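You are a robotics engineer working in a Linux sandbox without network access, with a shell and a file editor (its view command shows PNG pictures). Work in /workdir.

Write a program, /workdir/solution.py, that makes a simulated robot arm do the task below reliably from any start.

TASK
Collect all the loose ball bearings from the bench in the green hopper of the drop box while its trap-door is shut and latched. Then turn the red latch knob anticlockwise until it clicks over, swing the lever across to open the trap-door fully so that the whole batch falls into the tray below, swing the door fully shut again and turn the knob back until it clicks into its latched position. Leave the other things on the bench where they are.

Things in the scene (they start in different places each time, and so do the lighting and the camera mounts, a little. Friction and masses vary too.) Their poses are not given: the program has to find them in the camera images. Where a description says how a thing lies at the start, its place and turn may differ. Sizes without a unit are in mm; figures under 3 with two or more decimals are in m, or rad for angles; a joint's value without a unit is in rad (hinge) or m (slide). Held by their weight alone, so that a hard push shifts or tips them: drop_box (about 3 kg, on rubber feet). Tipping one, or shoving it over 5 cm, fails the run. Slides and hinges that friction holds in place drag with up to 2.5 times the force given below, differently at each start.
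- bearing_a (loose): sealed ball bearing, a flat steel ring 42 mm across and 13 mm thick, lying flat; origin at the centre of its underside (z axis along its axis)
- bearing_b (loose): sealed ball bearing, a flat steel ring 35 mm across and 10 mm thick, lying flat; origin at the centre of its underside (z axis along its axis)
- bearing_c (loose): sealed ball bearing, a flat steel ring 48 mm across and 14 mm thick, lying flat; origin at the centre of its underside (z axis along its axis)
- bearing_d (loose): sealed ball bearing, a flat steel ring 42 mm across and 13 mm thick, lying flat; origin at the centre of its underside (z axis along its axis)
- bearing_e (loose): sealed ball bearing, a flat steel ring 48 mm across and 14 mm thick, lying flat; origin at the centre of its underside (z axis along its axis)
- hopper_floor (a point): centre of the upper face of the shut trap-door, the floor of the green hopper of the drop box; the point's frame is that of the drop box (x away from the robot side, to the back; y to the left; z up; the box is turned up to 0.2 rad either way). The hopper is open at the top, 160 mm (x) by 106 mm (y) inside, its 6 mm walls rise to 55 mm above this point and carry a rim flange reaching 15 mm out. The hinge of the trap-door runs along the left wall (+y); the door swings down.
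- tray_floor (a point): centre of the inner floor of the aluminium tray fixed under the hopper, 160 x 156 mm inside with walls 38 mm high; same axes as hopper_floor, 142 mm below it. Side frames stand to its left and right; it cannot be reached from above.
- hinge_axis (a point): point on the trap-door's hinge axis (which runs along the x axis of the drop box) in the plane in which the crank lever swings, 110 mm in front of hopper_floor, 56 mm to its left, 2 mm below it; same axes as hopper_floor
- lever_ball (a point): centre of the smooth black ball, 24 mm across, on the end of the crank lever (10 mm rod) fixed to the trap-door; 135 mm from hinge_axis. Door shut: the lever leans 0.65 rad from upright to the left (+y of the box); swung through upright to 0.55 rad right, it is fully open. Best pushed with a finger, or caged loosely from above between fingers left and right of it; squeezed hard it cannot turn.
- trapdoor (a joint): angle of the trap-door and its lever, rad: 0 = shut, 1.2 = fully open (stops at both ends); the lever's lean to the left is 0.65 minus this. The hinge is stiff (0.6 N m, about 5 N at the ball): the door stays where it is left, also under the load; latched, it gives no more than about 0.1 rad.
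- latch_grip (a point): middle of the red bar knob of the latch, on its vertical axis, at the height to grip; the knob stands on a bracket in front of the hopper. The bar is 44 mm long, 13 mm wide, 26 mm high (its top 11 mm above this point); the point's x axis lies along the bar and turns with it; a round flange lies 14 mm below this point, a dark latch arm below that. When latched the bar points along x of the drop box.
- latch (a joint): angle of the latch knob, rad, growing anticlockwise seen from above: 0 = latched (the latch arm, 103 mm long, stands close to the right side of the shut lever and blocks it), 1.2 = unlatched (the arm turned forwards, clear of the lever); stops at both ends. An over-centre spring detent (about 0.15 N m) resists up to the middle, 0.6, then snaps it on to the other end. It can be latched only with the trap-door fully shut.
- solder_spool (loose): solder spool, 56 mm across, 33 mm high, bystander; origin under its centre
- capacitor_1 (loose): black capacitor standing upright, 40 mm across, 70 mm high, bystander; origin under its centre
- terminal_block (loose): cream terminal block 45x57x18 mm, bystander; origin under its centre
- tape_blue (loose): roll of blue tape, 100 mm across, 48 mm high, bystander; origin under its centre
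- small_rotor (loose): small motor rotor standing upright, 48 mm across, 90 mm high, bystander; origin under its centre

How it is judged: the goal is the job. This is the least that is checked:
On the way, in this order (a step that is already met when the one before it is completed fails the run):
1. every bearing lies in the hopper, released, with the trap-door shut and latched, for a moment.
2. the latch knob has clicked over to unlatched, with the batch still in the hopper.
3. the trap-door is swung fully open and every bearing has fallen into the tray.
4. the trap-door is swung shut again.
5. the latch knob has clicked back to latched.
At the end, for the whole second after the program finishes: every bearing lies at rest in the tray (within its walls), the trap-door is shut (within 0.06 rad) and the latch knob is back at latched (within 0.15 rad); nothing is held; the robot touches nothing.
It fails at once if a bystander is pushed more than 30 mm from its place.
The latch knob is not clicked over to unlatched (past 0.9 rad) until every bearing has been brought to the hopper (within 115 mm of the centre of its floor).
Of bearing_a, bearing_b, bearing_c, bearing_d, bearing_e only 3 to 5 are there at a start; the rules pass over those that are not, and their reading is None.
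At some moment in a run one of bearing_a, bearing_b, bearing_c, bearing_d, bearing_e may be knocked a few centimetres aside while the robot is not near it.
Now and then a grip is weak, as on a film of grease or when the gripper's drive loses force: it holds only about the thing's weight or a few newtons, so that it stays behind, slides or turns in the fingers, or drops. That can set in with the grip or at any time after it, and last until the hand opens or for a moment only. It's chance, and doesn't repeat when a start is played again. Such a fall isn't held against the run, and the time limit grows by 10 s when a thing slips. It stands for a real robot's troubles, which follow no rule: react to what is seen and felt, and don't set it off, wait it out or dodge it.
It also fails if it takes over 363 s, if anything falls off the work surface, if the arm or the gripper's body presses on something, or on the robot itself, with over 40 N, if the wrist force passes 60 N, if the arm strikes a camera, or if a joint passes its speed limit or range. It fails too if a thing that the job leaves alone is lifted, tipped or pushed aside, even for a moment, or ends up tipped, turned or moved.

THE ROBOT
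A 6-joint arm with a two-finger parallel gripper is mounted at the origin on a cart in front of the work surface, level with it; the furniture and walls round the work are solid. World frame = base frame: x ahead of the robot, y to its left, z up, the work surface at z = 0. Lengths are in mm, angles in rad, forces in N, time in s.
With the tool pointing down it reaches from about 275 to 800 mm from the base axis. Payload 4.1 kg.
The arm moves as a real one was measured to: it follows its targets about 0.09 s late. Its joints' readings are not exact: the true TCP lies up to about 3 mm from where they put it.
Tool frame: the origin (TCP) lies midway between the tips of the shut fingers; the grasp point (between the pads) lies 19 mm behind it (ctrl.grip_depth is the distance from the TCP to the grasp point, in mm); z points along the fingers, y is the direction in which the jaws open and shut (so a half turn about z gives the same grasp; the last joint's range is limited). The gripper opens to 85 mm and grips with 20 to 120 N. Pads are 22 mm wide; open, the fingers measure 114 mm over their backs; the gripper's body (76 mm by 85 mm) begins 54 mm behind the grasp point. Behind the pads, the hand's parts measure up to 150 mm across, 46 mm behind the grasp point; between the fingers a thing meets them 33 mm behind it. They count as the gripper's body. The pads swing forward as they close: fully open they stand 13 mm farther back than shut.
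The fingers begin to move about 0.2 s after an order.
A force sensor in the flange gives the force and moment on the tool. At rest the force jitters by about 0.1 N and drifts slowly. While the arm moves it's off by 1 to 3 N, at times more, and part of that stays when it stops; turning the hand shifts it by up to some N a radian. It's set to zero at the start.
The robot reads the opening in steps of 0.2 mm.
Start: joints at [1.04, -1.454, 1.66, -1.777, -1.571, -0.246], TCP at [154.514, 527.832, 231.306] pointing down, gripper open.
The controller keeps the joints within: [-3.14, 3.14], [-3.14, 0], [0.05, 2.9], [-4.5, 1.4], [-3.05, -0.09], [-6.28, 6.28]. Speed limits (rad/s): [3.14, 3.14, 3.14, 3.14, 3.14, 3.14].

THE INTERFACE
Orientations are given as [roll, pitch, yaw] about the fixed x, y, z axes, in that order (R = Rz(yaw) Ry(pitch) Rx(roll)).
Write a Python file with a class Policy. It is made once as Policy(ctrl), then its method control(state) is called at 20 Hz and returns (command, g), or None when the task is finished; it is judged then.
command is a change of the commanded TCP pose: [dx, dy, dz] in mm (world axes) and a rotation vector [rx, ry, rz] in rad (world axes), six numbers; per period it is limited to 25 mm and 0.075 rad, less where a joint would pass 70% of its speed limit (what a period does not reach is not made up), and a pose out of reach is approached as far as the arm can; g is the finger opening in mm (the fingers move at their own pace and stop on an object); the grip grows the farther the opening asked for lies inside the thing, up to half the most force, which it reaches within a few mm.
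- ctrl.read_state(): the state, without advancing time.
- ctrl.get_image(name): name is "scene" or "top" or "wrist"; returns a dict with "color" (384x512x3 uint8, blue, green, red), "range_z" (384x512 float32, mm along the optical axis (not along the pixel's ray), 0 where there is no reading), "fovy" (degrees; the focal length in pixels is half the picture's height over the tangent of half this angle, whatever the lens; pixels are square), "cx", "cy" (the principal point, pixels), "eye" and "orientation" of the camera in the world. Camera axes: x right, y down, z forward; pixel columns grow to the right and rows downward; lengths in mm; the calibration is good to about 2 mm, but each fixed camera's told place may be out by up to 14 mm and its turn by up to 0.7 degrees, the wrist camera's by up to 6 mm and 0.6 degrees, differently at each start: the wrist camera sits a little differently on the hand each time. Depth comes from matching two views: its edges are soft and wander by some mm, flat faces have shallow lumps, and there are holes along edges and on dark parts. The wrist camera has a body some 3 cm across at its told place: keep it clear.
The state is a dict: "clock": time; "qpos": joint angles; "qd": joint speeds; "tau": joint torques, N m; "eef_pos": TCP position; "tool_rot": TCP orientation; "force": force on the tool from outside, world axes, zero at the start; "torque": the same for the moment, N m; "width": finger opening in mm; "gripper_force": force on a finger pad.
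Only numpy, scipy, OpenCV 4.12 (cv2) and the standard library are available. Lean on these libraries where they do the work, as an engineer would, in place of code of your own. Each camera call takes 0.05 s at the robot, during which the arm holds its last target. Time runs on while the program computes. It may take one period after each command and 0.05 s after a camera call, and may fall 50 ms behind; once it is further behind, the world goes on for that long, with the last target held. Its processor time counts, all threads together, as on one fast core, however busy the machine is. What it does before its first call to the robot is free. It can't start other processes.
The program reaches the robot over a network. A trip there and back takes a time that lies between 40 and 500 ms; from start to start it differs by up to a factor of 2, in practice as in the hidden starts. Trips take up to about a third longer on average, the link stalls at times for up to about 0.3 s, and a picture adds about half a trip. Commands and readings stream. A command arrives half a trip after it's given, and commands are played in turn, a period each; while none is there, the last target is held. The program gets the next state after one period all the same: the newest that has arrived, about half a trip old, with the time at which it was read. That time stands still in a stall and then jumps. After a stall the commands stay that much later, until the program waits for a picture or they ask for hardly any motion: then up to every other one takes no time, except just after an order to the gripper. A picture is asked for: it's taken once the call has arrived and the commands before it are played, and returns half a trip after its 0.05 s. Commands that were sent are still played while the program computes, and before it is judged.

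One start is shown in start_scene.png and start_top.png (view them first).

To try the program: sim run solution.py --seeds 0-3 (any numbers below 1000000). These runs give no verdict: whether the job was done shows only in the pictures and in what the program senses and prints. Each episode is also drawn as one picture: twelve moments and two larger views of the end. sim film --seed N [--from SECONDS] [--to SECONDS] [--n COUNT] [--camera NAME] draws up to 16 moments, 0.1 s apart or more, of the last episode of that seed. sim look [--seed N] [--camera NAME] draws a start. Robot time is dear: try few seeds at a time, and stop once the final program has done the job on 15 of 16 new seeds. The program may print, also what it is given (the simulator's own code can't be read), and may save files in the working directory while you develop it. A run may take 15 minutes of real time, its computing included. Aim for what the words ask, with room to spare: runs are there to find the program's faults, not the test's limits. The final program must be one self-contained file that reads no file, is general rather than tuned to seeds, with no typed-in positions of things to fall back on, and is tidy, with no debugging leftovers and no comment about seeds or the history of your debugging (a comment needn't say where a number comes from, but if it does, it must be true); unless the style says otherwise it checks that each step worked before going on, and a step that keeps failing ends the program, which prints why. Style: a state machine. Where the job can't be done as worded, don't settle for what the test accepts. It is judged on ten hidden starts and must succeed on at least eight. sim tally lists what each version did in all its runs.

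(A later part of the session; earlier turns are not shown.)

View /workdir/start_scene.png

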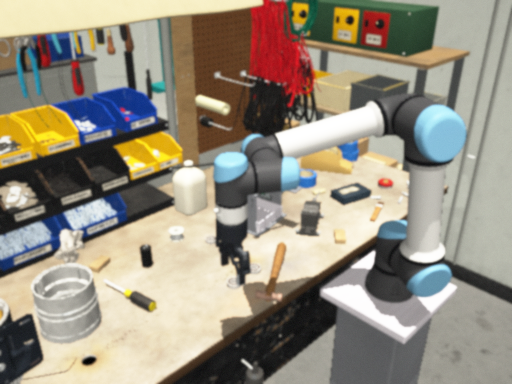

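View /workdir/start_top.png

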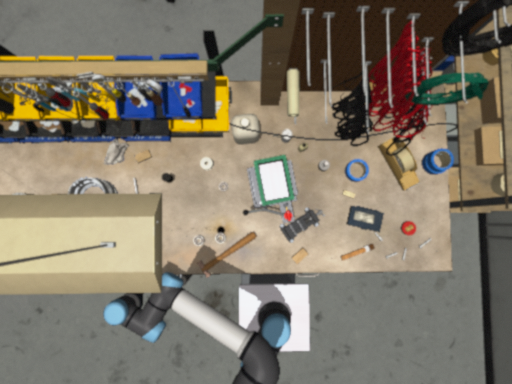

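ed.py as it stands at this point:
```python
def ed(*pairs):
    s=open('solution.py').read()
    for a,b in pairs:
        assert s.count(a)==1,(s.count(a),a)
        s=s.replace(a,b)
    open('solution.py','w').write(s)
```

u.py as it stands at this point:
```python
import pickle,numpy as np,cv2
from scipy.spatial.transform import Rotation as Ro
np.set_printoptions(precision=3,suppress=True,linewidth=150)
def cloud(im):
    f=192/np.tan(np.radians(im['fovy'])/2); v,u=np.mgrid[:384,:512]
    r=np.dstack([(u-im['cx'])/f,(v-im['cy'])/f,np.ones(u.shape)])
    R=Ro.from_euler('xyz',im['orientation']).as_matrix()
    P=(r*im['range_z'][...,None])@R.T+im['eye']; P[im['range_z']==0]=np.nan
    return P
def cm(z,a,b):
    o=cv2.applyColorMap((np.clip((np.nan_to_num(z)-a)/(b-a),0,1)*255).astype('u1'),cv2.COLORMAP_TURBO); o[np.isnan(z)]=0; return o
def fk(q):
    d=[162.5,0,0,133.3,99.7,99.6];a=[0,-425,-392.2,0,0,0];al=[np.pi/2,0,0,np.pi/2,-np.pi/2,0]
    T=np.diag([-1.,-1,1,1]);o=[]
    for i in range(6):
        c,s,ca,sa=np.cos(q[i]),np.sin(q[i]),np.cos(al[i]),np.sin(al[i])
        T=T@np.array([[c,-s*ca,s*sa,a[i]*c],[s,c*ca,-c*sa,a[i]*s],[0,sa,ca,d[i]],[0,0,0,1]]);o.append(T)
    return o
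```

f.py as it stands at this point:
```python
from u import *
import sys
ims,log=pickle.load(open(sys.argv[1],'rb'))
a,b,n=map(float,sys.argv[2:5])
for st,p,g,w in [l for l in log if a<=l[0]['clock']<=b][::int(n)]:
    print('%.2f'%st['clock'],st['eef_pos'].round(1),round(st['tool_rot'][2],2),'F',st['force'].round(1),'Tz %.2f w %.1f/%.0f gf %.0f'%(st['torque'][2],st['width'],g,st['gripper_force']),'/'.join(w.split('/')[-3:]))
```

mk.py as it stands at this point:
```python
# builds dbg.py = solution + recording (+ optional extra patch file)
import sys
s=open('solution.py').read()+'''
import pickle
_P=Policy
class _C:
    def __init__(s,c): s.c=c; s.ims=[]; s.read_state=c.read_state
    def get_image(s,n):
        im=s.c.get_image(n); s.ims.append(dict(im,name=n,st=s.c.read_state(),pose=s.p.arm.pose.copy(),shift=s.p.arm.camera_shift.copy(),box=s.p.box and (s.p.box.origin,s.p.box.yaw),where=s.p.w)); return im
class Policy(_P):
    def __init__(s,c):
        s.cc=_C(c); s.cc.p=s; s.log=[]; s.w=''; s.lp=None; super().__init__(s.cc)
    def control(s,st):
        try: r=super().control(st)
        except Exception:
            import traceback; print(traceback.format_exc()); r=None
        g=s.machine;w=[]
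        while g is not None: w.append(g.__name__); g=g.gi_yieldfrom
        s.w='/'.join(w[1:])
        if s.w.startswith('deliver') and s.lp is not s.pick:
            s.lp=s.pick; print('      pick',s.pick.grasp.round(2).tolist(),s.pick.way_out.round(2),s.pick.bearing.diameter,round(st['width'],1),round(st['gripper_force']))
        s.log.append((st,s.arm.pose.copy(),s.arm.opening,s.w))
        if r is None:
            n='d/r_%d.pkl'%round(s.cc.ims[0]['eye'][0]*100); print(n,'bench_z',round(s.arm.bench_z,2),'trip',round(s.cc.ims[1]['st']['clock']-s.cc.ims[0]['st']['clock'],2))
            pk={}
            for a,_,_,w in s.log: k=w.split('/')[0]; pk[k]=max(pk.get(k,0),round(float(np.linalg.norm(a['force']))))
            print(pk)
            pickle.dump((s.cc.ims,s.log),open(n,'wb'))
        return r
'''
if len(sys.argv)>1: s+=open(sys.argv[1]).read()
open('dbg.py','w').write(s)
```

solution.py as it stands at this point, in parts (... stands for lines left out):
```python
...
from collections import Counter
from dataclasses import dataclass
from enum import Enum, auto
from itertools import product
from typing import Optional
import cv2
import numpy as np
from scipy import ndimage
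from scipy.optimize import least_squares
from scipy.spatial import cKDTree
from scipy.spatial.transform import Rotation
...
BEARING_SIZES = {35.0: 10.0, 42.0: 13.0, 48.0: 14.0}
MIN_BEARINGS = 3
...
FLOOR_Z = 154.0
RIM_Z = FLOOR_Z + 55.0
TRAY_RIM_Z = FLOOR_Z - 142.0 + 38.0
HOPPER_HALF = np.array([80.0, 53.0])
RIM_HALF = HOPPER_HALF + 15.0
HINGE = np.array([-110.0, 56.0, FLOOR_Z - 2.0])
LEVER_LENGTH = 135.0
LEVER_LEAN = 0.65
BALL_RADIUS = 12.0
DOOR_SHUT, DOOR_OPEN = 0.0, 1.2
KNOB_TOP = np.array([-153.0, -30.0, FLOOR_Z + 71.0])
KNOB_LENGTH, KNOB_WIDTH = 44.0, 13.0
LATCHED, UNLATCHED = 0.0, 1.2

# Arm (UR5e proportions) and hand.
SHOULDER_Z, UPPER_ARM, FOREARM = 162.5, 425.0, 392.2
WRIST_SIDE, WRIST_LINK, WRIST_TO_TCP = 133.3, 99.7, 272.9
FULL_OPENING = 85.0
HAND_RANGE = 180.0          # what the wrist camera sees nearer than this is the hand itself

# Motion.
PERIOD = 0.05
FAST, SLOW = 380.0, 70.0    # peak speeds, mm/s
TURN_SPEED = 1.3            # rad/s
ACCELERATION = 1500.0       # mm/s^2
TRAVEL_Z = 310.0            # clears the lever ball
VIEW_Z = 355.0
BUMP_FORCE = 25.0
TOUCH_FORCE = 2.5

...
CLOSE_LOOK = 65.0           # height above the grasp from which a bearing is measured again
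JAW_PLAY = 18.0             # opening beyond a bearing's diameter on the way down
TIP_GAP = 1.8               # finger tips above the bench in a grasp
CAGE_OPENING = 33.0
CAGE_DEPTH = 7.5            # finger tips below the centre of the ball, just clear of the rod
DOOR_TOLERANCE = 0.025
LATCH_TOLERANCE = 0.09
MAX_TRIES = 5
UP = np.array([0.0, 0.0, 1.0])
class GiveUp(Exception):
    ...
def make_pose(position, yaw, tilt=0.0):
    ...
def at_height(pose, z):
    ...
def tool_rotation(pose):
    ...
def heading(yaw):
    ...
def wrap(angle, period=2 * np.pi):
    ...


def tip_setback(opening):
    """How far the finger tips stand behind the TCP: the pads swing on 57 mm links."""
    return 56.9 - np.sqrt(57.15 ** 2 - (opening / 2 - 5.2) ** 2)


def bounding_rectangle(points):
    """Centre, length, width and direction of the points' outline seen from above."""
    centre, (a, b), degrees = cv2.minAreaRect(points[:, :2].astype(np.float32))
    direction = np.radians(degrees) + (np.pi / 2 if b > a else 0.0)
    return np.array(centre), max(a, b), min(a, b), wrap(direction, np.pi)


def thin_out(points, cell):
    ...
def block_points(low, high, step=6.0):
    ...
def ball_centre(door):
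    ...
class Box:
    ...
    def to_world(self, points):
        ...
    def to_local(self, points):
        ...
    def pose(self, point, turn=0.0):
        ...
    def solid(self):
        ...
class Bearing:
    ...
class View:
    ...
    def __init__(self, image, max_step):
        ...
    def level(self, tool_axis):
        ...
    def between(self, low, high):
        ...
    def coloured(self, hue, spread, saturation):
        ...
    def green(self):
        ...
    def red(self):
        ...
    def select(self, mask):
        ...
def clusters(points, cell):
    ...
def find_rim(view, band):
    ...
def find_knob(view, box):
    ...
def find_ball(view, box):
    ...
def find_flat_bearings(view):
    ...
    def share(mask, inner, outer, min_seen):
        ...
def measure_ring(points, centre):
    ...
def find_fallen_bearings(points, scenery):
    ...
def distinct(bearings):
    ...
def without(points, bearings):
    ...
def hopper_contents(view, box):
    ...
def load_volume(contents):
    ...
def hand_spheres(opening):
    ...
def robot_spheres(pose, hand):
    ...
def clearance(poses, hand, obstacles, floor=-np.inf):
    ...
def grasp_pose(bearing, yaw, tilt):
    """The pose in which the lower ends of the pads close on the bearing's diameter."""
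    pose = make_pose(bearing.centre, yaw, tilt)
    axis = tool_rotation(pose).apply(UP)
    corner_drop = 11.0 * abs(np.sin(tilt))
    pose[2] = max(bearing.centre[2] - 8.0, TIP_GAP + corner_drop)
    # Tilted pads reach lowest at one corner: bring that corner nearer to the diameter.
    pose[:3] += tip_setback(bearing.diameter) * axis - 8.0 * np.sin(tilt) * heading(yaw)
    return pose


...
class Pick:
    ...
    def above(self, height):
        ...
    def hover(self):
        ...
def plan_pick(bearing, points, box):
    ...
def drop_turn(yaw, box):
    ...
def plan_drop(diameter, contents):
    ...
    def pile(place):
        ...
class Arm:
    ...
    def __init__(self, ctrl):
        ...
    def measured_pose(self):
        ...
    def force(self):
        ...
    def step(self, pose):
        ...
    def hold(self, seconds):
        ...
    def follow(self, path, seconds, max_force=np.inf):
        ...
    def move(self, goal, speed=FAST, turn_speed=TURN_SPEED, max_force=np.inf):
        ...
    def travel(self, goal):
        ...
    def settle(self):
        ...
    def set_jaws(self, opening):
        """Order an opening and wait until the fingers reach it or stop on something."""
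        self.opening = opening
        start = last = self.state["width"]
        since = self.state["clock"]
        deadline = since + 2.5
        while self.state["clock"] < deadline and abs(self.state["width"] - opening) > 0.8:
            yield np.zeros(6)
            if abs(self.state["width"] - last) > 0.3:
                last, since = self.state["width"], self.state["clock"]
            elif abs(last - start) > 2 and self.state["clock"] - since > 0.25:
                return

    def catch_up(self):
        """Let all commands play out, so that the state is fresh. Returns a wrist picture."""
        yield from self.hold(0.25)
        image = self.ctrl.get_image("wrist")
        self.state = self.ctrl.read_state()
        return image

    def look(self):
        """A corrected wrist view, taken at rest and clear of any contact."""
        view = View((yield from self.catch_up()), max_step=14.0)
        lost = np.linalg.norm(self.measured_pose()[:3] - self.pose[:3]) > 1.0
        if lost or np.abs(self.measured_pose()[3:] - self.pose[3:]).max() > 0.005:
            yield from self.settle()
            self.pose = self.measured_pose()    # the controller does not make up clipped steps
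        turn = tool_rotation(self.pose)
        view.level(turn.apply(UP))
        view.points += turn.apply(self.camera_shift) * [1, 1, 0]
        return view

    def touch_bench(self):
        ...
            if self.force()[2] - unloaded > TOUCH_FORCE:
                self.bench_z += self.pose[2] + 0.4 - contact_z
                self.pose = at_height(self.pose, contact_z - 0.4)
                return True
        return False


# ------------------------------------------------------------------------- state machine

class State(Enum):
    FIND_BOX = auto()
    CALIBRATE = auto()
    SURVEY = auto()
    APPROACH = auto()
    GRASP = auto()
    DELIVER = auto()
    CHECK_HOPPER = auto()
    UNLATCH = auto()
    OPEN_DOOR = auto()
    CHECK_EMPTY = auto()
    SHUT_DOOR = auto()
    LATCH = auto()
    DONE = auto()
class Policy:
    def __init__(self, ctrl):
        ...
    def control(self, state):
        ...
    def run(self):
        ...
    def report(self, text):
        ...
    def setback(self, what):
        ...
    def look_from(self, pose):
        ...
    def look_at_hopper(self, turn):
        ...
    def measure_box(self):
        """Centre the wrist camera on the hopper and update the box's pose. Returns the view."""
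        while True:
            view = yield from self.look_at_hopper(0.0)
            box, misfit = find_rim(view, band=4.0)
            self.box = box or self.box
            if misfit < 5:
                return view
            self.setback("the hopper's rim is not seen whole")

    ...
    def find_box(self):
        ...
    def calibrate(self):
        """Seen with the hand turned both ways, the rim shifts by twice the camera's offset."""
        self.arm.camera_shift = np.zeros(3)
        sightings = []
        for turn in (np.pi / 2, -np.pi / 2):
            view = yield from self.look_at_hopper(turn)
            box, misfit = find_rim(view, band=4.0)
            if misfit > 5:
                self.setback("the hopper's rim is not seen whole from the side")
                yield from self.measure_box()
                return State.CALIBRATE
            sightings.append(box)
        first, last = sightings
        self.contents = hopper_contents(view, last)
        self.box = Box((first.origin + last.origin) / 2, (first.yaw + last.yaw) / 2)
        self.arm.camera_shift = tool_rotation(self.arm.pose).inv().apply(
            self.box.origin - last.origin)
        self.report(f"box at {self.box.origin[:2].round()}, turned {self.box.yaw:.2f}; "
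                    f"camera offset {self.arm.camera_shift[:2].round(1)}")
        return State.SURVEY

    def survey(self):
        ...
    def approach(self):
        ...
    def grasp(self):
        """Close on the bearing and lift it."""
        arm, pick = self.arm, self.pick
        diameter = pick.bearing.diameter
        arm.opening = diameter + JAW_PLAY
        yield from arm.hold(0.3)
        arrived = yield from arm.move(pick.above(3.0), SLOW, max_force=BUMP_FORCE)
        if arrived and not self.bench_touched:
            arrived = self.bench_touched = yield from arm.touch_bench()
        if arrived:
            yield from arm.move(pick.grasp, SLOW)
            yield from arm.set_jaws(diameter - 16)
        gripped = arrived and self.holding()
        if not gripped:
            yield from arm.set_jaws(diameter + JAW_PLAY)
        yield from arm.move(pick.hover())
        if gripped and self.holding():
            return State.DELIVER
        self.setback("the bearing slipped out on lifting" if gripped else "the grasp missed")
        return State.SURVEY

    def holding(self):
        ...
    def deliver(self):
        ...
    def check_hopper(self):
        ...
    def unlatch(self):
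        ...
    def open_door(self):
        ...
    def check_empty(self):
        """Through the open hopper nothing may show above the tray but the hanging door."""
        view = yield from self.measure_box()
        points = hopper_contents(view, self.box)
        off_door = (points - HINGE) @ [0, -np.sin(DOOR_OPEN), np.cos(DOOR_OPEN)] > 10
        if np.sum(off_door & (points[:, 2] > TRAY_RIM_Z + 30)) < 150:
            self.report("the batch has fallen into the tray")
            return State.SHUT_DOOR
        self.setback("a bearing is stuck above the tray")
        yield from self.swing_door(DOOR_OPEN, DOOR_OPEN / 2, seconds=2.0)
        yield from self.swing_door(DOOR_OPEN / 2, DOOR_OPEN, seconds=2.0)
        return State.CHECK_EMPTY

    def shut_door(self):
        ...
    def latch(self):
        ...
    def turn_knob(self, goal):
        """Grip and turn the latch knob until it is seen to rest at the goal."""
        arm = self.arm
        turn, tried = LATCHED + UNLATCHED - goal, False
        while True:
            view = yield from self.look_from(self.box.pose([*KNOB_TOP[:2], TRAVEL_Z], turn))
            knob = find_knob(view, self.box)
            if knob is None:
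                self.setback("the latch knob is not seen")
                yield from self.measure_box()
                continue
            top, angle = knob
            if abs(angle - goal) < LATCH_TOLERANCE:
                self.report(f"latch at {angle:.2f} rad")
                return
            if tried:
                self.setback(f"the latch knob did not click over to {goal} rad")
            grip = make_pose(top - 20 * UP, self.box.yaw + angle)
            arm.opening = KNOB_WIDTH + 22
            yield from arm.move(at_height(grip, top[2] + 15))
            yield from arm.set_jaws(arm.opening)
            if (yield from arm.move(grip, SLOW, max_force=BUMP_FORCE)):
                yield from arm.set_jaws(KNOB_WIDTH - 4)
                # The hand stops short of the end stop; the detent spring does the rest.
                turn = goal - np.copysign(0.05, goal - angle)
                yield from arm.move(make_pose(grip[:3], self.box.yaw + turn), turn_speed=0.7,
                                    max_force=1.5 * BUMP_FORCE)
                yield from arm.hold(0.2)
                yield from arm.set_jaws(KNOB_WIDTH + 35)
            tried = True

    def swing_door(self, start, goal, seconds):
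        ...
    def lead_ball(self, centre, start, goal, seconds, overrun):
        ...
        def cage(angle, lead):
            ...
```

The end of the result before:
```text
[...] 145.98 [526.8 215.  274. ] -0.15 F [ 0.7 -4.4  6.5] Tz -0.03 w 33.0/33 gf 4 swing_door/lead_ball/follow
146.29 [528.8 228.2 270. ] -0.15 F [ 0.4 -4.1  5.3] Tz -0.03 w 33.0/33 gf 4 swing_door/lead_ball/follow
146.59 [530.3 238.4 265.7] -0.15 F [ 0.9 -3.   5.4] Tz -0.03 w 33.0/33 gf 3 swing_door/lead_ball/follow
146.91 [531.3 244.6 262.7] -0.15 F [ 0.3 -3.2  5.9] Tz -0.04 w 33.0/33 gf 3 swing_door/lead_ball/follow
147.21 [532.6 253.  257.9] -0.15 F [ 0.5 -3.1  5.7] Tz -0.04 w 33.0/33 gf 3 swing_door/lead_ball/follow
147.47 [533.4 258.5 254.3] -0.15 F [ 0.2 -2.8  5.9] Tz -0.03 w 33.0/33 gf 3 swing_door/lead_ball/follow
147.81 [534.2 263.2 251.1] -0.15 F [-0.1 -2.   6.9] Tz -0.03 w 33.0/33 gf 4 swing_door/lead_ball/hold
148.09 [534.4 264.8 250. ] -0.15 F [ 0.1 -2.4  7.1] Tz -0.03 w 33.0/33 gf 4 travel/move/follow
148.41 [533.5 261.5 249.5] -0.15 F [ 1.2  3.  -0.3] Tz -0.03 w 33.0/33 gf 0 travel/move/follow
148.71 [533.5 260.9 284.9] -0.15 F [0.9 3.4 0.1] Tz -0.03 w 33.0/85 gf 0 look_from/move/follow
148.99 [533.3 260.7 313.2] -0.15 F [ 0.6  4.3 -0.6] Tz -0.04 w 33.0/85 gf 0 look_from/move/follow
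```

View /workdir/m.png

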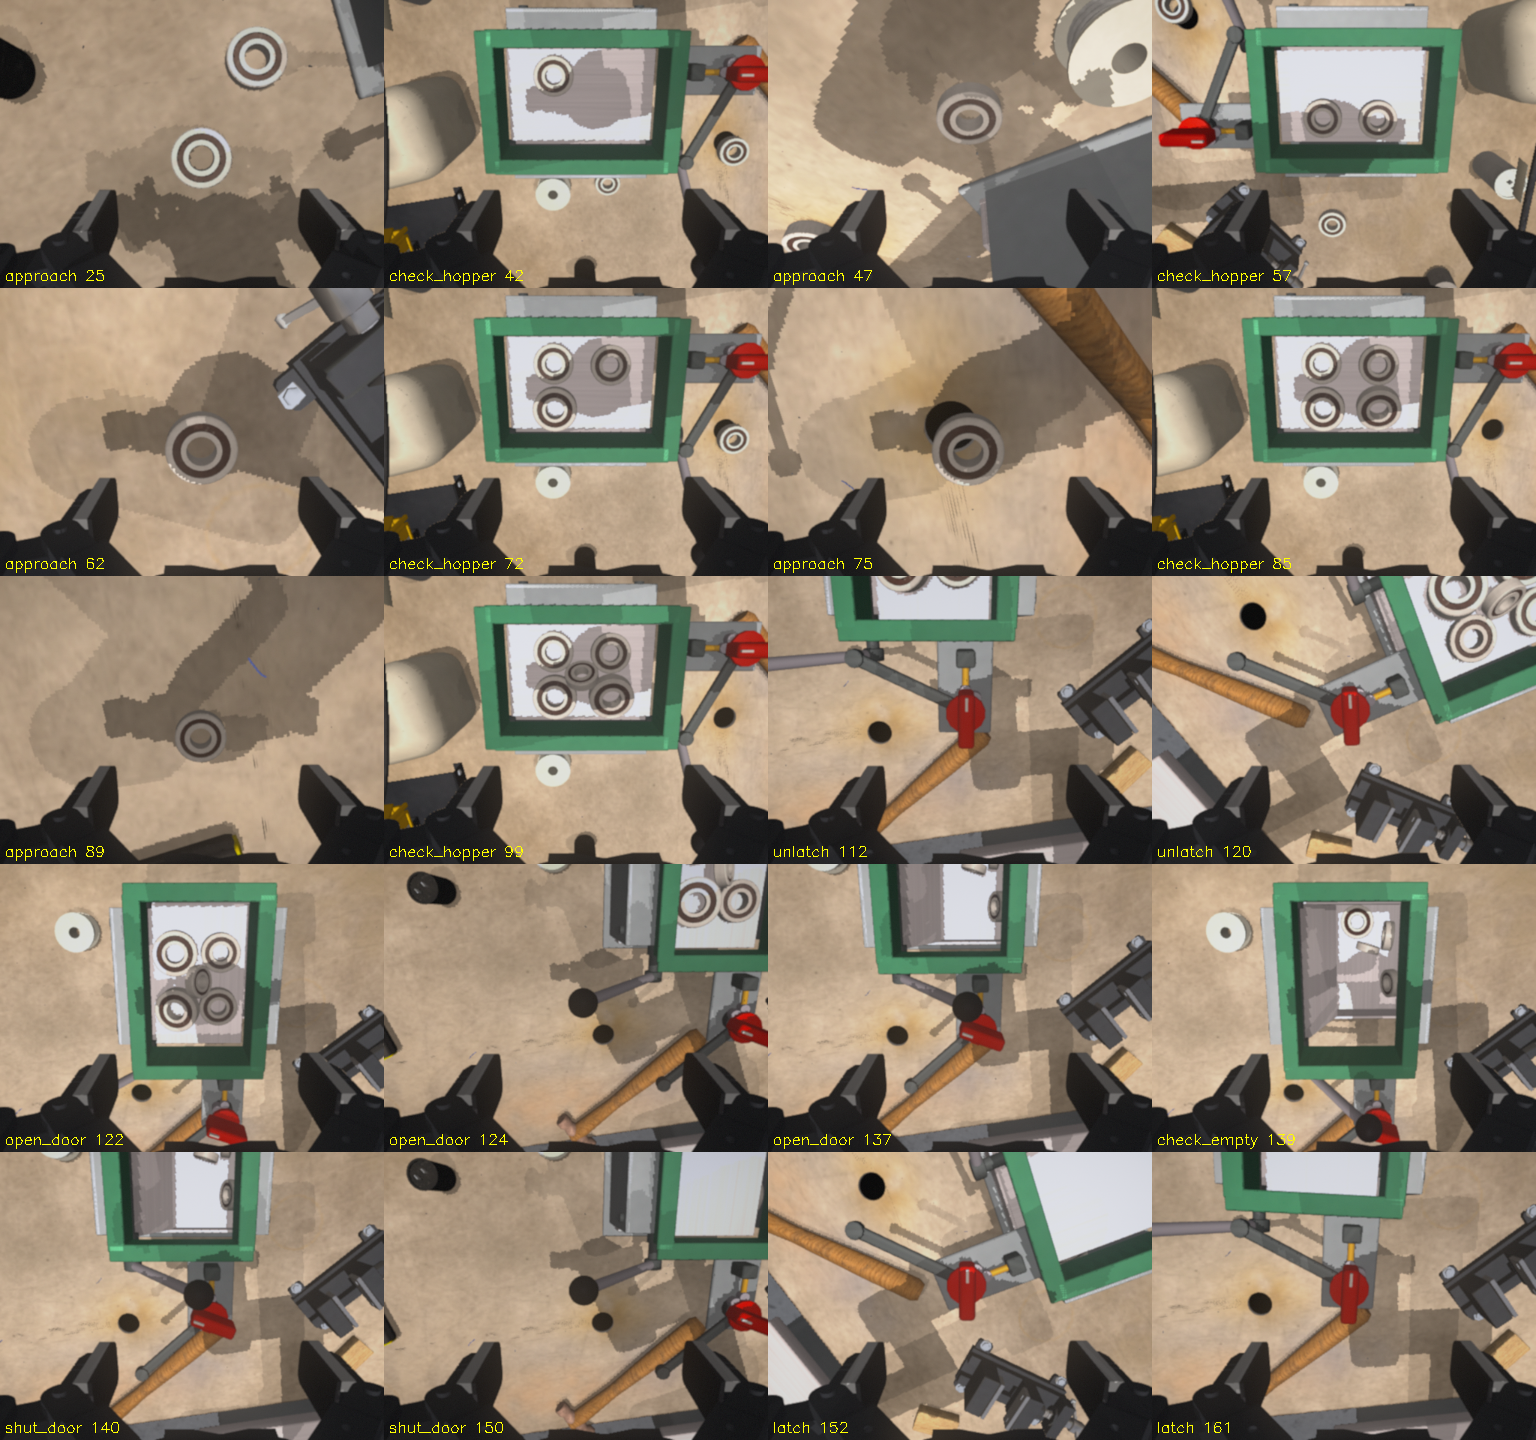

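```bash
cd /workdir; python3 - <<'E'
from ed import ed
s=open('solution.py').read()
a=s.index('    def catch_up'); b=s.index('# ------------------------------------------------------------------------- state machine')
ed((s[a:b],'''    def close_jaws(self, size, squeeze):
        """Close gently on a thing of the given size, then squeeze."""
        for self.opening in np.arange(self.opening, size - 4, -2.0):
            yield np.zeros(6)
        yield from self.set_jaws(size - squeeze)

    def look(self):
        """A corrected wrist view, taken at rest and clear of any contact."""
        yield from self.hold(0.25)
        view = View(self.ctrl.get_image("wrist"), max_step=14.0)
        self.state = self.ctrl.read_state()
        error = np.abs(self.measured_pose() - self.pose)
        if error[:3].max() > 1.0 or error[3:].max() > 0.005:
            yield from self.settle()
            self.pose = self.measured_pose()    # the controller does not make up clipped steps
        turn = tool_rotation(self.pose)
        view.level(turn.apply(UP))
        view.points += turn.apply(self.camera_shift) * [1, 1, 0]
        return view

    def touch_bench(self):
        """Creep down until the finger tips feel the bench and zero the height there."""
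        tilt = self.pose[4]
        contact_z = corner_drop(tilt) - tip_setback(self.opening) * np.cos(tilt)
        yield from self.move(at_height(self.pose, contact_z + 4.0), SLOW)
        yield from self.settle()
        unloaded = self.force()[2]
        while self.pose[2] > contact_z - 7.0:
            yield self.step(at_height(self.pose, self.pose[2] - CREEP * PERIOD))
            if self.force()[2] - unloaded > TOUCH_FORCE:
                error = self.measured_pose()[2] - contact_z
                self.bench_z += error
                self.pose = at_height(self.pose, self.pose[2] - error)
                return True
        return False


'''),
('''        start = last = self.state["width"]
        since = self.state["clock"]
        deadline = since + 2.5
        while self.state["clock"] < deadline and abs(self.state["width"] - opening) > 0.8:
            yield np.zeros(6)
            if abs(self.state["width"] - last) > 0.3:
                last, since = self.state["width"], self.state["clock"]
            elif abs(last - start) > 2 and self.state["clock"] - since > 0.25:
                return
''','''        start = last = self.state["width"]
        since = self.state["clock"]
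        deadline = since + 2.0
        while self.state["clock"] < deadline and abs(self.state["width"] - opening) > 0.8:
            yield np.zeros(6)
            if abs(self.state["width"] - last) > 0.3:
                last, since = self.state["width"], self.state["clock"]
            elif abs(last - start) > 2 and self.state["clock"] - since > 0.2:
                return
'''),
('FAST, SLOW = 380.0, 70.0    # peak speeds, mm/s','FAST, SLOW = 380.0, 70.0    # peak speeds, mm/s\nCREEP = 1.6                 # mm/s'),
('''    corner_drop = 11.0 * abs(np.sin(tilt))
''',''),('TIP_GAP + corner_drop)','TIP_GAP + corner_drop(tilt))'),
('''def bounding_rectangle''','''def corner_drop(tilt):
    """How far the lower corner of a tilted finger tip lies below its middle."""
    return PAD_WIDTH / 2 * abs(np.sin(tilt))


def bounding_rectangle'''),
('FULL_OPENING = 85.0','FULL_OPENING = 85.0\nPAD_WIDTH = 22.0'),
('arm.set_jaws(diameter - 16)','arm.close_jaws(diameter, squeeze=16)'),
('arm.set_jaws(KNOB_WIDTH - 4)','arm.close_jaws(KNOB_WIDTH, squeeze=4)'),
('''        view = yield from self.measure_box()
        points = hopper''','''        view = yield from self.look_from(self.box.pose([0, 15, VIEW_Z], np.pi / 2))
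        points = hopper'''),
('''update the box's pose. Returns the view."""''','''update the box's pose."""'''),
('''                return view
            self.setback("the hopper's rim''','''                return
            self.setback("the hopper's rim'''))
s=open('mk.py').read()
s=s.replace("import pickle\n_P","import pickle,time\nT0=time.time();TI=[0]\n_P").replace("im=s.c.get_image(n);","t=time.time(); im=s.c.get_image(n); TI[0]+=time.time()-t;").replace("print(pk)","print(pk,'wall',round(time.time()-T0),'in images',round(TI[0]),len(s.cc.ims))")
open('mk.py','w').write(s)
E
python3 mk.py; time sim run dbg.py --seeds 1-3
```

```text
seed 1: ran (201.52 s, 5.64 s of it while the program computed)
  peaks (forces smoothed over 0.04 s; joint_speed as a share of its limit): {'wrist_N': 16.27, 'joint_speed': 0.56}
  printed:
    [ 11.9 s] box at [607.  68.], turned 0.19; camera offset [3.1 4.1]
    [ 22.4 s] 0 in the hopper; on the bench: 35 mm at [600. 391.   5.], 48 mm at [467. 319.   7.], 42 mm at [ 643. -135.    6.], 48 mm at [632. 271.   7.], 42 mm at [323. 376.   6.]
          pick [600.99, 389.52, 2.37, 1.49, 0.15] [0. 0. 1.] 35.0 31.8 60
    [ 40.1 s] bearing 1 is in the hopper (load +6 cm^3)
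          pick [645.16, -135.75, -0.18, -1.38, 0.0] [0. 0. 1.] 42.0 41.5 10
    [ 56.0 s] bearing 2 is in the hopper (load +11 cm^3)
    [ 59.0 s] the bearings have moved since the survey
    [ 70.0 s] 2 in the hopper; on the bench: 48 mm at [467. 320.   7.], 48 mm at [602. 317.   7.], 42 mm at [323. 376.   6.]
          pick [601.42, 315.47, 0.55, -0.6, 0.15] [0. 0. 1.] 48.0 45.4 61
    [ 84.7 s] bearing 3 is in the hopper (load +18 cm^3)
    [ 92.8 s] the bearing slipped out on lifting
    [103.8 s] 3 in the hopper; on the bench: 48 mm at [465. 319.   7.], 42 mm at [323. 375.   6.]
          pick [465.02, 319.24, 0.55, -1.65, 0.15] [-0.05  0.25  1.  ] 48.0 45.4 61
    [119.2 s] bearing 4 is in the hopper (load +19 cm^3)
          pick [324.45, 375.81, -0.18, -1.38, 0.0] [0. 0. 1.] 42.0 39.4 60
    [133.7 s] bearing 5 is in the hopper (load +25 cm^3)
    [144.3 s] 5 in the hopper; on the bench: none
    [155.7 s] latch at 1.22 rad
    [173.1 s] trap-door at 1.206 rad
    [175.7 s] the batch has fallen into the tray
    [188.6 s] trap-door at -0.002 rad
    [199.8 s] latch at 0.02 rad
    [199.8 s] done: 5 bearings dumped, door shut and latched
    d/r_44476.pkl bench_z 1.31 trip 0.5
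    {'find_box': 4, 'calibrate': 8, 'survey': 9, 'approach': 10, 'grasp': 22, 'deliver': 9, 'check_hopper': 9, 'unlatch': 14, 'open_door': 15, 'check_empty': 4, 'shut_door': 18, 'latch': 11, '': 3} wall 474 in images 79 47
seed 2: ran (183.55 s, 4.32 s of it while the program computed)
  peaks (forces smoothed over 0.04 s; joint_speed as a share of its limit): {'wrist_N': 17.57, 'joint_speed': 0.53}
  printed:
    [ 12.0 s] box at [581.   7.], turned -0.16; camera offset [ 6.  -0.1]
    [ 23.0 s] 0 in the hopper; on the bench: 48 mm at [ 491. -294.    7.], 42 mm at [511. 265.   6.], 42 mm at [398. 283.   6.], 35 mm at [640. 218.   5.], 48 mm at [482. 496.   7.]
          pick [512.89, 263.67, 3.16, 2.46, 0.3] [0. 0. 1.] 42.0 39.1 60
    [ 42.3 s] bearing 1 is in the hopper (load +12 cm^3)
          pick [640.54, 217.1, 2.37, 0.89, 0.15] [0. 0. 1.] 35.0 31.8 60
    [ 55.8 s] bearing 2 is in the hopper (load +5 cm^3)
    [ 61.2 s] the bearings have moved since the survey
    [ 73.2 s] 2 in the hopper; on the bench: 48 mm at [ 471. -268.    7.], 42 mm at [398. 283.   6.], 48 mm at [483. 496.   7.]
          pick [397.09, 281.82, -0.18, -1.73, 0.0] [0. 0. 1.] 42.0 39.4 60
    [ 87.9 s] bearing 3 is in the hopper (load +10 cm^3)
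          pick [470.8, -267.75, 2.25, -1.73, 0.3] [0. 0. 1.] 48.0 45.4 61
    [101.6 s] bearing 4 is in the hopper (load +18 cm^3)
          pick [483.45, 495.09, -1.13, -1.73, 0.0] [0. 0. 1.] 48.0 45.7 61
    [116.5 s] bearing 5 is in the hopper (load +35 cm^3)
    [127.3 s] 5 in the hopper; on the bench: none
    [138.4 s] latch at 1.21 rad
    [155.5 s] trap-door at 1.219 rad
    [158.1 s] the batch has fallen into the tray
    [170.9 s] trap-door at -0.003 rad
    [181.9 s] latch at 0.02 rad
    [181.9 s] done: 5 bearings dumped, door shut and latched
    d/r_43804.pkl bench_z 0.28 trip 0.46
    {'find_box': 3, 'calibrate': 3, 'survey': 4, 'approach': 5, 'grasp': 17, 'deliver': 5, 'check_hopper': 4, 'unlatch': 18, 'open_door': 12, 'check_empty': 3, 'shut_door': 18, 'latch': 13, '': 1} wall 429 in images 66 41
seed 3: stopped at 238.67 s: the program stopped with an error, or used up its computing time (238.67 s, 6.27 s of it while the program computed)
  peaks (forces smoothed over 0.04 s; joint_speed as a share of its limit): {'wrist_N': 17.72, 'joint_speed': 0.54}
  printed:
    Traceback (most recent call last):
      File "/workdir/dbg.py", line 983, in control
        pickle.dump((s.cc.ims,s.log),open(n,'wb'))
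        ~~~~~~~~~~~^^^^^^^^^^^^^^^^^^^^^^^^^^^^^^^
    OSError: [Errno 27] File too large
    [ 12.7 s] box at [601.  74.], turned 0.04; camera offset [ 1.  -0.7]
    [ 24.4 s] 0 in the hopper; on the bench: 42 mm at [454. 431.   6.], 48 mm at [508. 333.   7.], 48 mm at [614. 295.   7.], 35 mm at [ 569. -154.    5.], 42 mm at [338. 276.   6.]
    [ 29.9 s] the bearings have moved since the survey
    [ 44.1 s] 0 in the hopper; on the bench: 48 mm at [490. 389.   7.], 42 mm at [453. 430.   6.], 48 mm at [614. 295.   7.], 35 mm at [ 568. -153.    5.], 42 mm at [338. 275.   6.]
          pick [570.04, -155.17, 0.71, -1.53, 0.0] [0. 0. 1.] 35.0 31.8 60
    [ 61.9 s] bearing 1 is in the hopper (load +6 cm^3)
    [ 71.6 s] the bearing slipped out on lifting
    [ 82.6 s] 1 in the hopper; on the bench: 48 mm at [489. 388.   7.], 42 mm at [454. 430.   6.], 48 mm at [613. 295.   7.], 42 mm at [337. 276.   6.]
          pick [613.05, 294.84, 0.55, 0.83, 0.15] [0. 0. 1.] 48.0 45.4 61
    [ 98.1 s] bearing 2 is in the hopper (load +17 cm^3)
          pick [337.2, 274.24, -0.18, -1.53, 0.0] [0. 0. 1.] 42.0 39.4 60
    [114.8 s] bearing 3 is in the hopper (load +13 cm^3)
          pick [490.81, 381.75, 3.95, 1.87, 0.45] [0. 0. 1.] 48.0 45.2 61
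    [132.2 s] bearing 4 is in the hopper (load +15 cm^3)
    [140.8 s] the bearing slipped out on lifting
    [152.7 s] 4 in the hopper; on the bench: 42 mm at [453. 430.   6.]
          pick [452.8, 429.59, 1.49, 1.61, 0.15] [0. 0. 1.] 42.0 39.3 60
    [168.9 s] bearing 5 is in the hopper (load +27 cm^3)
    [180.5 s] 5 in the hopper; on the bench: none
    [192.6 s] latch at 1.21 rad
    [210.5 s] trap-door at 1.200 rad
    [213.3 s] the batch has fallen into the tray
    [226.7 s] trap-door at -0.001 rad
    [238.5 s] latch at -0.01 rad
    [238.5 s] done: 5 bearings dumped, door shut and latched
    d/r_45236.pkl bench_z 1.54 trip 0.63
    {'find_box': 3, 'calibrate': 3, 'survey': 6, 'approach': 6, 'grasp': 24, 'deliver': 6, 'check_hopper': 4, 'unlatch': 15, 'open_door': 12, 'check_empty': 3, 'shut_door': 17, 'latch': 14, '': 1} wall 549 in images 99 53
seed 1 drawn, picture: /workdir/pics/film_7_1.png
seed 2 drawn, picture: /workdir/pics/film_7_2.png
seed 3 drawn, picture: /workdir/pics/film_7_3.png
3 run

real	9m27.301s
user	0m0.054s
sys	0m0.022s
```

```bash
cd /workdir; ls -la d; rm d/r_45236.pkl; cat > t.py <<'E'
from u import *
import sys
L=[]
for fn in sys.argv[1:]:
  ims,log=pickle.load(open(fn,'rb'))
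  h=[i for i in ims if i['where'].startswith('check_hopper')][-1]
  e=[i for i in ims if i['where'].startswith('check_empty')][-1]
  a=np.hstack([h['color'][20:270,90:430],e['color'][40:290,90:430]]);a=cv2.resize(a,None,fx=1.2,fy=1.2,interpolation=cv2.INTER_CUBIC);cv2.putText(a,fn,(4,290),0,.5,(0,0,255));L.append(a)
L+=[L[0]*0]*(len(L)%2)
cv2.imwrite('m.png',np.vstack([np.hstack(L[i:i+2]) for i in range(0,len(L),2)]))
E
python3 t.py d/r_44476.pkl d/r_43804.pkl; python3 f.py d/r_44476.pkl 89.5 93 3;  python3 f.py d/r_44476.pkl 27 34 4
```

View /workdir/m.png

```text
total 289064
drwxr-xr-x 2 agent agent     4096 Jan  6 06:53 .
drwxr-xr-x 4 agent agent     4096 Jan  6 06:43 ..
-rw-r--r-- 1 agent agent  4130338 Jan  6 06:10 p0.pkl
-rw-r--r-- 1 agent agent 19277384 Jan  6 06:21 p1_4380.pkl
-rw-r--r-- 1 agent agent 19277384 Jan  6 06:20 p1_4486.pkl
-rw-r--r-- 1 agent agent 58418505 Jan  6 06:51 r_43804.pkl
-rw-r--r-- 1 agent agent 66830462 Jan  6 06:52 r_44476.pkl
-rw-r--r-- 1 agent agent 60929849 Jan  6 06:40 r_44859.pkl
-rw-r--r-- 1 agent agent 67108864 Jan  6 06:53 r_45236.pkl
89.53 [465.4 328.6  36.1] -1.65 F [-4.9  5.5  0.6] Tz -0.12 w 66.0/66 gf 0 grasp/move/follow
89.67 [465.7 325.8  26.3] -1.65 F [-4.3  5.4  0.8] Tz -0.10 w 66.0/66 gf 0 grasp/move/follow
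89.87 [466.  322.7  15.2] -1.65 F [-5.2  5.3  0.6] Tz -0.11 w 66.0/66 gf 0 grasp/move/follow
89.99 [466.2 321.2   9.7] -1.65 F [-4.3  5.3 -0.2] Tz -0.10 w 66.0/64 gf 0 grasp/close_jaws
90.17 [466.3 320.    5.3] -1.65 F [-5.1  5.3 -0.2] Tz -0.11 w 66.0/58 gf 0 grasp/close_jaws
90.30 [466.5 319.5   3.4] -1.65 F [-5.   4.9  0.3] Tz -0.11 w 66.0/52 gf 0 grasp/close_jaws
90.47 [466.5 319.1   1.8] -1.65 F [-4.7  5.2  0.5] Tz -0.11 w 66.0/46 gf 0 grasp/close_jaws
90.62 [466.5 319.1   1.9] -1.65 F [-4.8  5.1  0.3] Tz -0.10 w 62.9/32 gf 0 grasp/close_jaws/set_jaws
90.76 [466.5 319.1   1.9] -1.65 F [-4.9  5.   0.2] Tz -0.11 w 57.5/32 gf 0 grasp/close_jaws/set_jaws
90.88 [466.5 319.1   1.9] -1.65 F [-4.9  5.1  0.5] Tz -0.09 w 52.2/32 gf 0 grasp/close_jaws/set_jaws
91.06 [466.7 319.1   2.2] -1.65 F [-11.7  -0.4  18.4] Tz 0.16 w 46.2/32 gf 43 grasp/close_jaws/set_jaws
91.22 [466.8 319.1   2.3] -1.65 F [-4.4  5.8  2.4] Tz -0.14 w 45.4/32 gf 62 grasp/close_jaws/set_jaws
91.37 [466.5 319.1   1.9] -1.65 F [-4.7  5.1  0.6] Tz -0.08 w 47.4/32 gf 11 grasp/close_jaws/set_jaws
91.52 [466.5 319.1   1.9] -1.65 F [-4.9  5.3  0.8] Tz -0.08 w 47.4/32 gf 10 grasp/move/follow
91.65 [466.5 319.1   1.9] -1.65 F [-5.   5.   0.9] Tz -0.08 w 47.4/32 gf 10 grasp/move/follow
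91.83 [466.5 319.1   1.9] -1.65 F [-5.1  5.3  0.9] Tz -0.07 w 47.4/32 gf 10 grasp/move/follow
91.97 [466.3 319.4   3. ] -1.65 F [-4.1  5.1 -1.7] Tz -0.11 w 47.4/32 gf 9 grasp/move/follow
92.11 [465.6 322.8  17.1] -1.65 F [-4.8  5.9 -1.3] Tz -0.10 w 43.4/32 gf 0 grasp/move/follow
92.27 [464.2 331.4  51.7] -1.65 F [-4.   4.3  0.6] Tz -0.09 w 32.0/32 gf 0 grasp/move/follow
92.40 [462.5 341.3  91.7] -1.65 F [-4.5  5.6 -0.5] Tz -0.09 w 32.0/32 gf 0 grasp/move/follow
92.55 [460.3 354.  143.3] -1.65 F [-5.2  4.6  1. ] Tz -0.11 w 32.0/32 gf 0 grasp/move/follow
92.72 [457.5 369.1 204.9] -1.65 F [-5.2  4.5  0.5] Tz -0.09 w 32.0/32 gf 0 grasp/move/follow
92.85 [455.6 379.  245.1] -1.65 F [-4.5  6.1  1.4] Tz -0.10 w 32.0/85 gf 0 look_from/move/follow
27.03 [599.9 389.4  67.4] 1.49 F [1.  0.8 0.3] Tz -0.00 w 71.6/53 gf 0 grasp/move/follow
27.22 [599.9 389.4  67.3] 1.49 F [1.3 0.5 0.3] Tz -0.02 w 53.0/53 gf 0 grasp/move/follow
27.43 [600.  389.5  63.2] 1.49 F [1.1 1.6 0.8] Tz -0.02 w 53.0/53 gf 0 grasp/move/follow
27.62 [600.2 389.5  54. ] 1.49 F [1.  1.3 1.2] Tz 0.00 w 53.0/53 gf 0 grasp/move/follow
27.80 [600.4 389.5  42.3] 1.49 F [0.7 1.3 0.7] Tz 0.00 w 53.0/53 gf 0 grasp/move/follow
28.02 [600.6 389.5  27.6] 1.49 F [1.1 1.2 1.1] Tz -0.02 w 53.0/53 gf 0 grasp/move/follow
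28.23 [600.8 389.5  15.1] 1.5 F [1.7 1.1 0.1] Tz -0.02 w 53.0/53 gf 0 grasp/touch_bench/settle
28.43 [600.9 389.5   7. ] 1.49 F [0.5 0.4 0.1] Tz -0.01 w 53.0/53 gf 0 grasp/touch_bench/settle
28.63 [601.  389.6   3.7] 1.49 F [0.7 1.  0.3] Tz -0.00 w 53.0/53 gf 0 grasp/touch_bench/settle
28.83 [601.  389.5   1.8] 1.49 F [ 1.   1.3 -0. ] Tz -0.01 w 53.0/53 gf 0 grasp/touch_bench
29.03 [601.  389.5   1.8] 1.49 F [1.  1.4 0.4] Tz -0.00 w 53.0/53 gf 0 grasp/touch_bench
29.23 [601.  389.5   1.7] 1.49 F [1.1 1.1 0. ] Tz -0.01 w 53.0/53 gf 0 grasp/touch_bench
29.43 [601.  389.5   1.5] 1.49 F [0.7 1.2 0.3] Tz -0.01 w 53.0/53 gf 0 grasp/touch_bench
29.63 [601.  389.5   1.1] 1.5 F [1.3 1.2 0.4] Tz -0.01 w 53.0/53 gf 0 grasp/touch_bench
29.82 [601.  389.5   0.8] 1.49 F [0.8 1.2 0. ] Tz -0.01 w 53.0/53 gf 0 grasp/touch_bench
30.03 [601.  389.5   0.4] 1.49 F [0.8 1.3 0.2] Tz -0.02 w 53.0/53 gf 0 grasp/touch_bench
30.24 [601.  389.5   0.1] 1.49 F [0.8 1.8 0.1] Tz -0.01 w 53.0/53 gf 0 grasp/touch_bench
30.43 [601.  389.5  -0.2] 1.5 F [1.2 1.3 0.2] Tz -0.02 w 53.0/53 gf 0 grasp/touch_bench
30.63 [601.  389.5  -0.5] 1.49 F [1.3 1.5 0.3] Tz -0.00 w 53.0/53 gf 0 grasp/touch_bench
30.83 [601.  389.5  -0.8] 1.49 F [0.9 1.6 1.4] Tz -0.02 w 53.0/53 gf 0 grasp/touch_bench
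31.03 [601.1 389.5  -0.9] 1.5 F [-0.3  1.1  3.6] Tz -0.08 w 53.0/53 gf 2 grasp/move/follow
31.23 [601.1 389.6  -1. ] 1.49 F [-1.8  0.5  6.1] Tz -0.11 w 53.0/49 gf 3 grasp/close_jaws
31.44 [600.9 389.5   0.6] 1.5 F [0.7 1.4 0.6] Tz -0.01 w 53.0/41 gf 0 grasp/close_jaws
31.63 [601.  389.5   3.7] 1.49 F [0.4 1.3 0.5] Tz 0.01 w 53.0/33 gf 0 grasp/close_jaws
31.82 [601.  389.5   3.7] 1.5 F [0.2 1.2 0.1] Tz 0.00 w 47.4/19 gf 0 grasp/close_jaws/set_jaws
32.04 [601.  389.5   3.7] 1.49 F [0.4 1.2 0.3] Tz -0.00 w 39.1/19 gf 0 grasp/close_jaws/set_jaws
32.23 [601.1 389.6   4.1] 1.49 F [1.3 1.7 1.3] Tz 0.02 w 31.8/19 gf 60 grasp/close_jaws/set_jaws
32.44 [601.1 389.6   4.1] 1.49 F [-0.5  0.9  4.3] Tz -0.04 w 31.8/19 gf 59 grasp/move/follow
32.63 [601.1 389.6   4.1] 1.49 F [-0.4  1.   4.4] Tz -0.05 w 31.8/19 gf 59 grasp/move/follow
32.83 [601.  389.6   4.4] 1.5 F [ 0.6  1.1 -1.6] Tz 0.01 w 31.8/19 gf 59 grasp/move/follow
33.02 [600.7 389.4  24.3] 1.5 F [ 0.3  1.7 -1.5] Tz -0.00 w 31.8/19 gf 60 grasp/move/follow
33.23 [601.  389.5  79.4] 1.5 F [0.6 0.8 1.1] Tz 0.00 w 31.8/19 gf 60 grasp/move/follow
33.44 [601.2 389.6 149.8] 1.5 F [ 0.7  1.3 -0.5] Tz 0.01 w 31.8/19 gf 60 grasp/move/follow
33.64 [601.3 389.7 221.7] 1.49 F [1.5 1.2 0.7] Tz -0.01 w 31.8/19 gf 60 grasp/move/follow
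33.83 [601.3 389.6 276. ] 1.49 F [1.8 1.6 0.4] Tz -0.01 w 31.8/19 gf 60 deliver/move/follow
```

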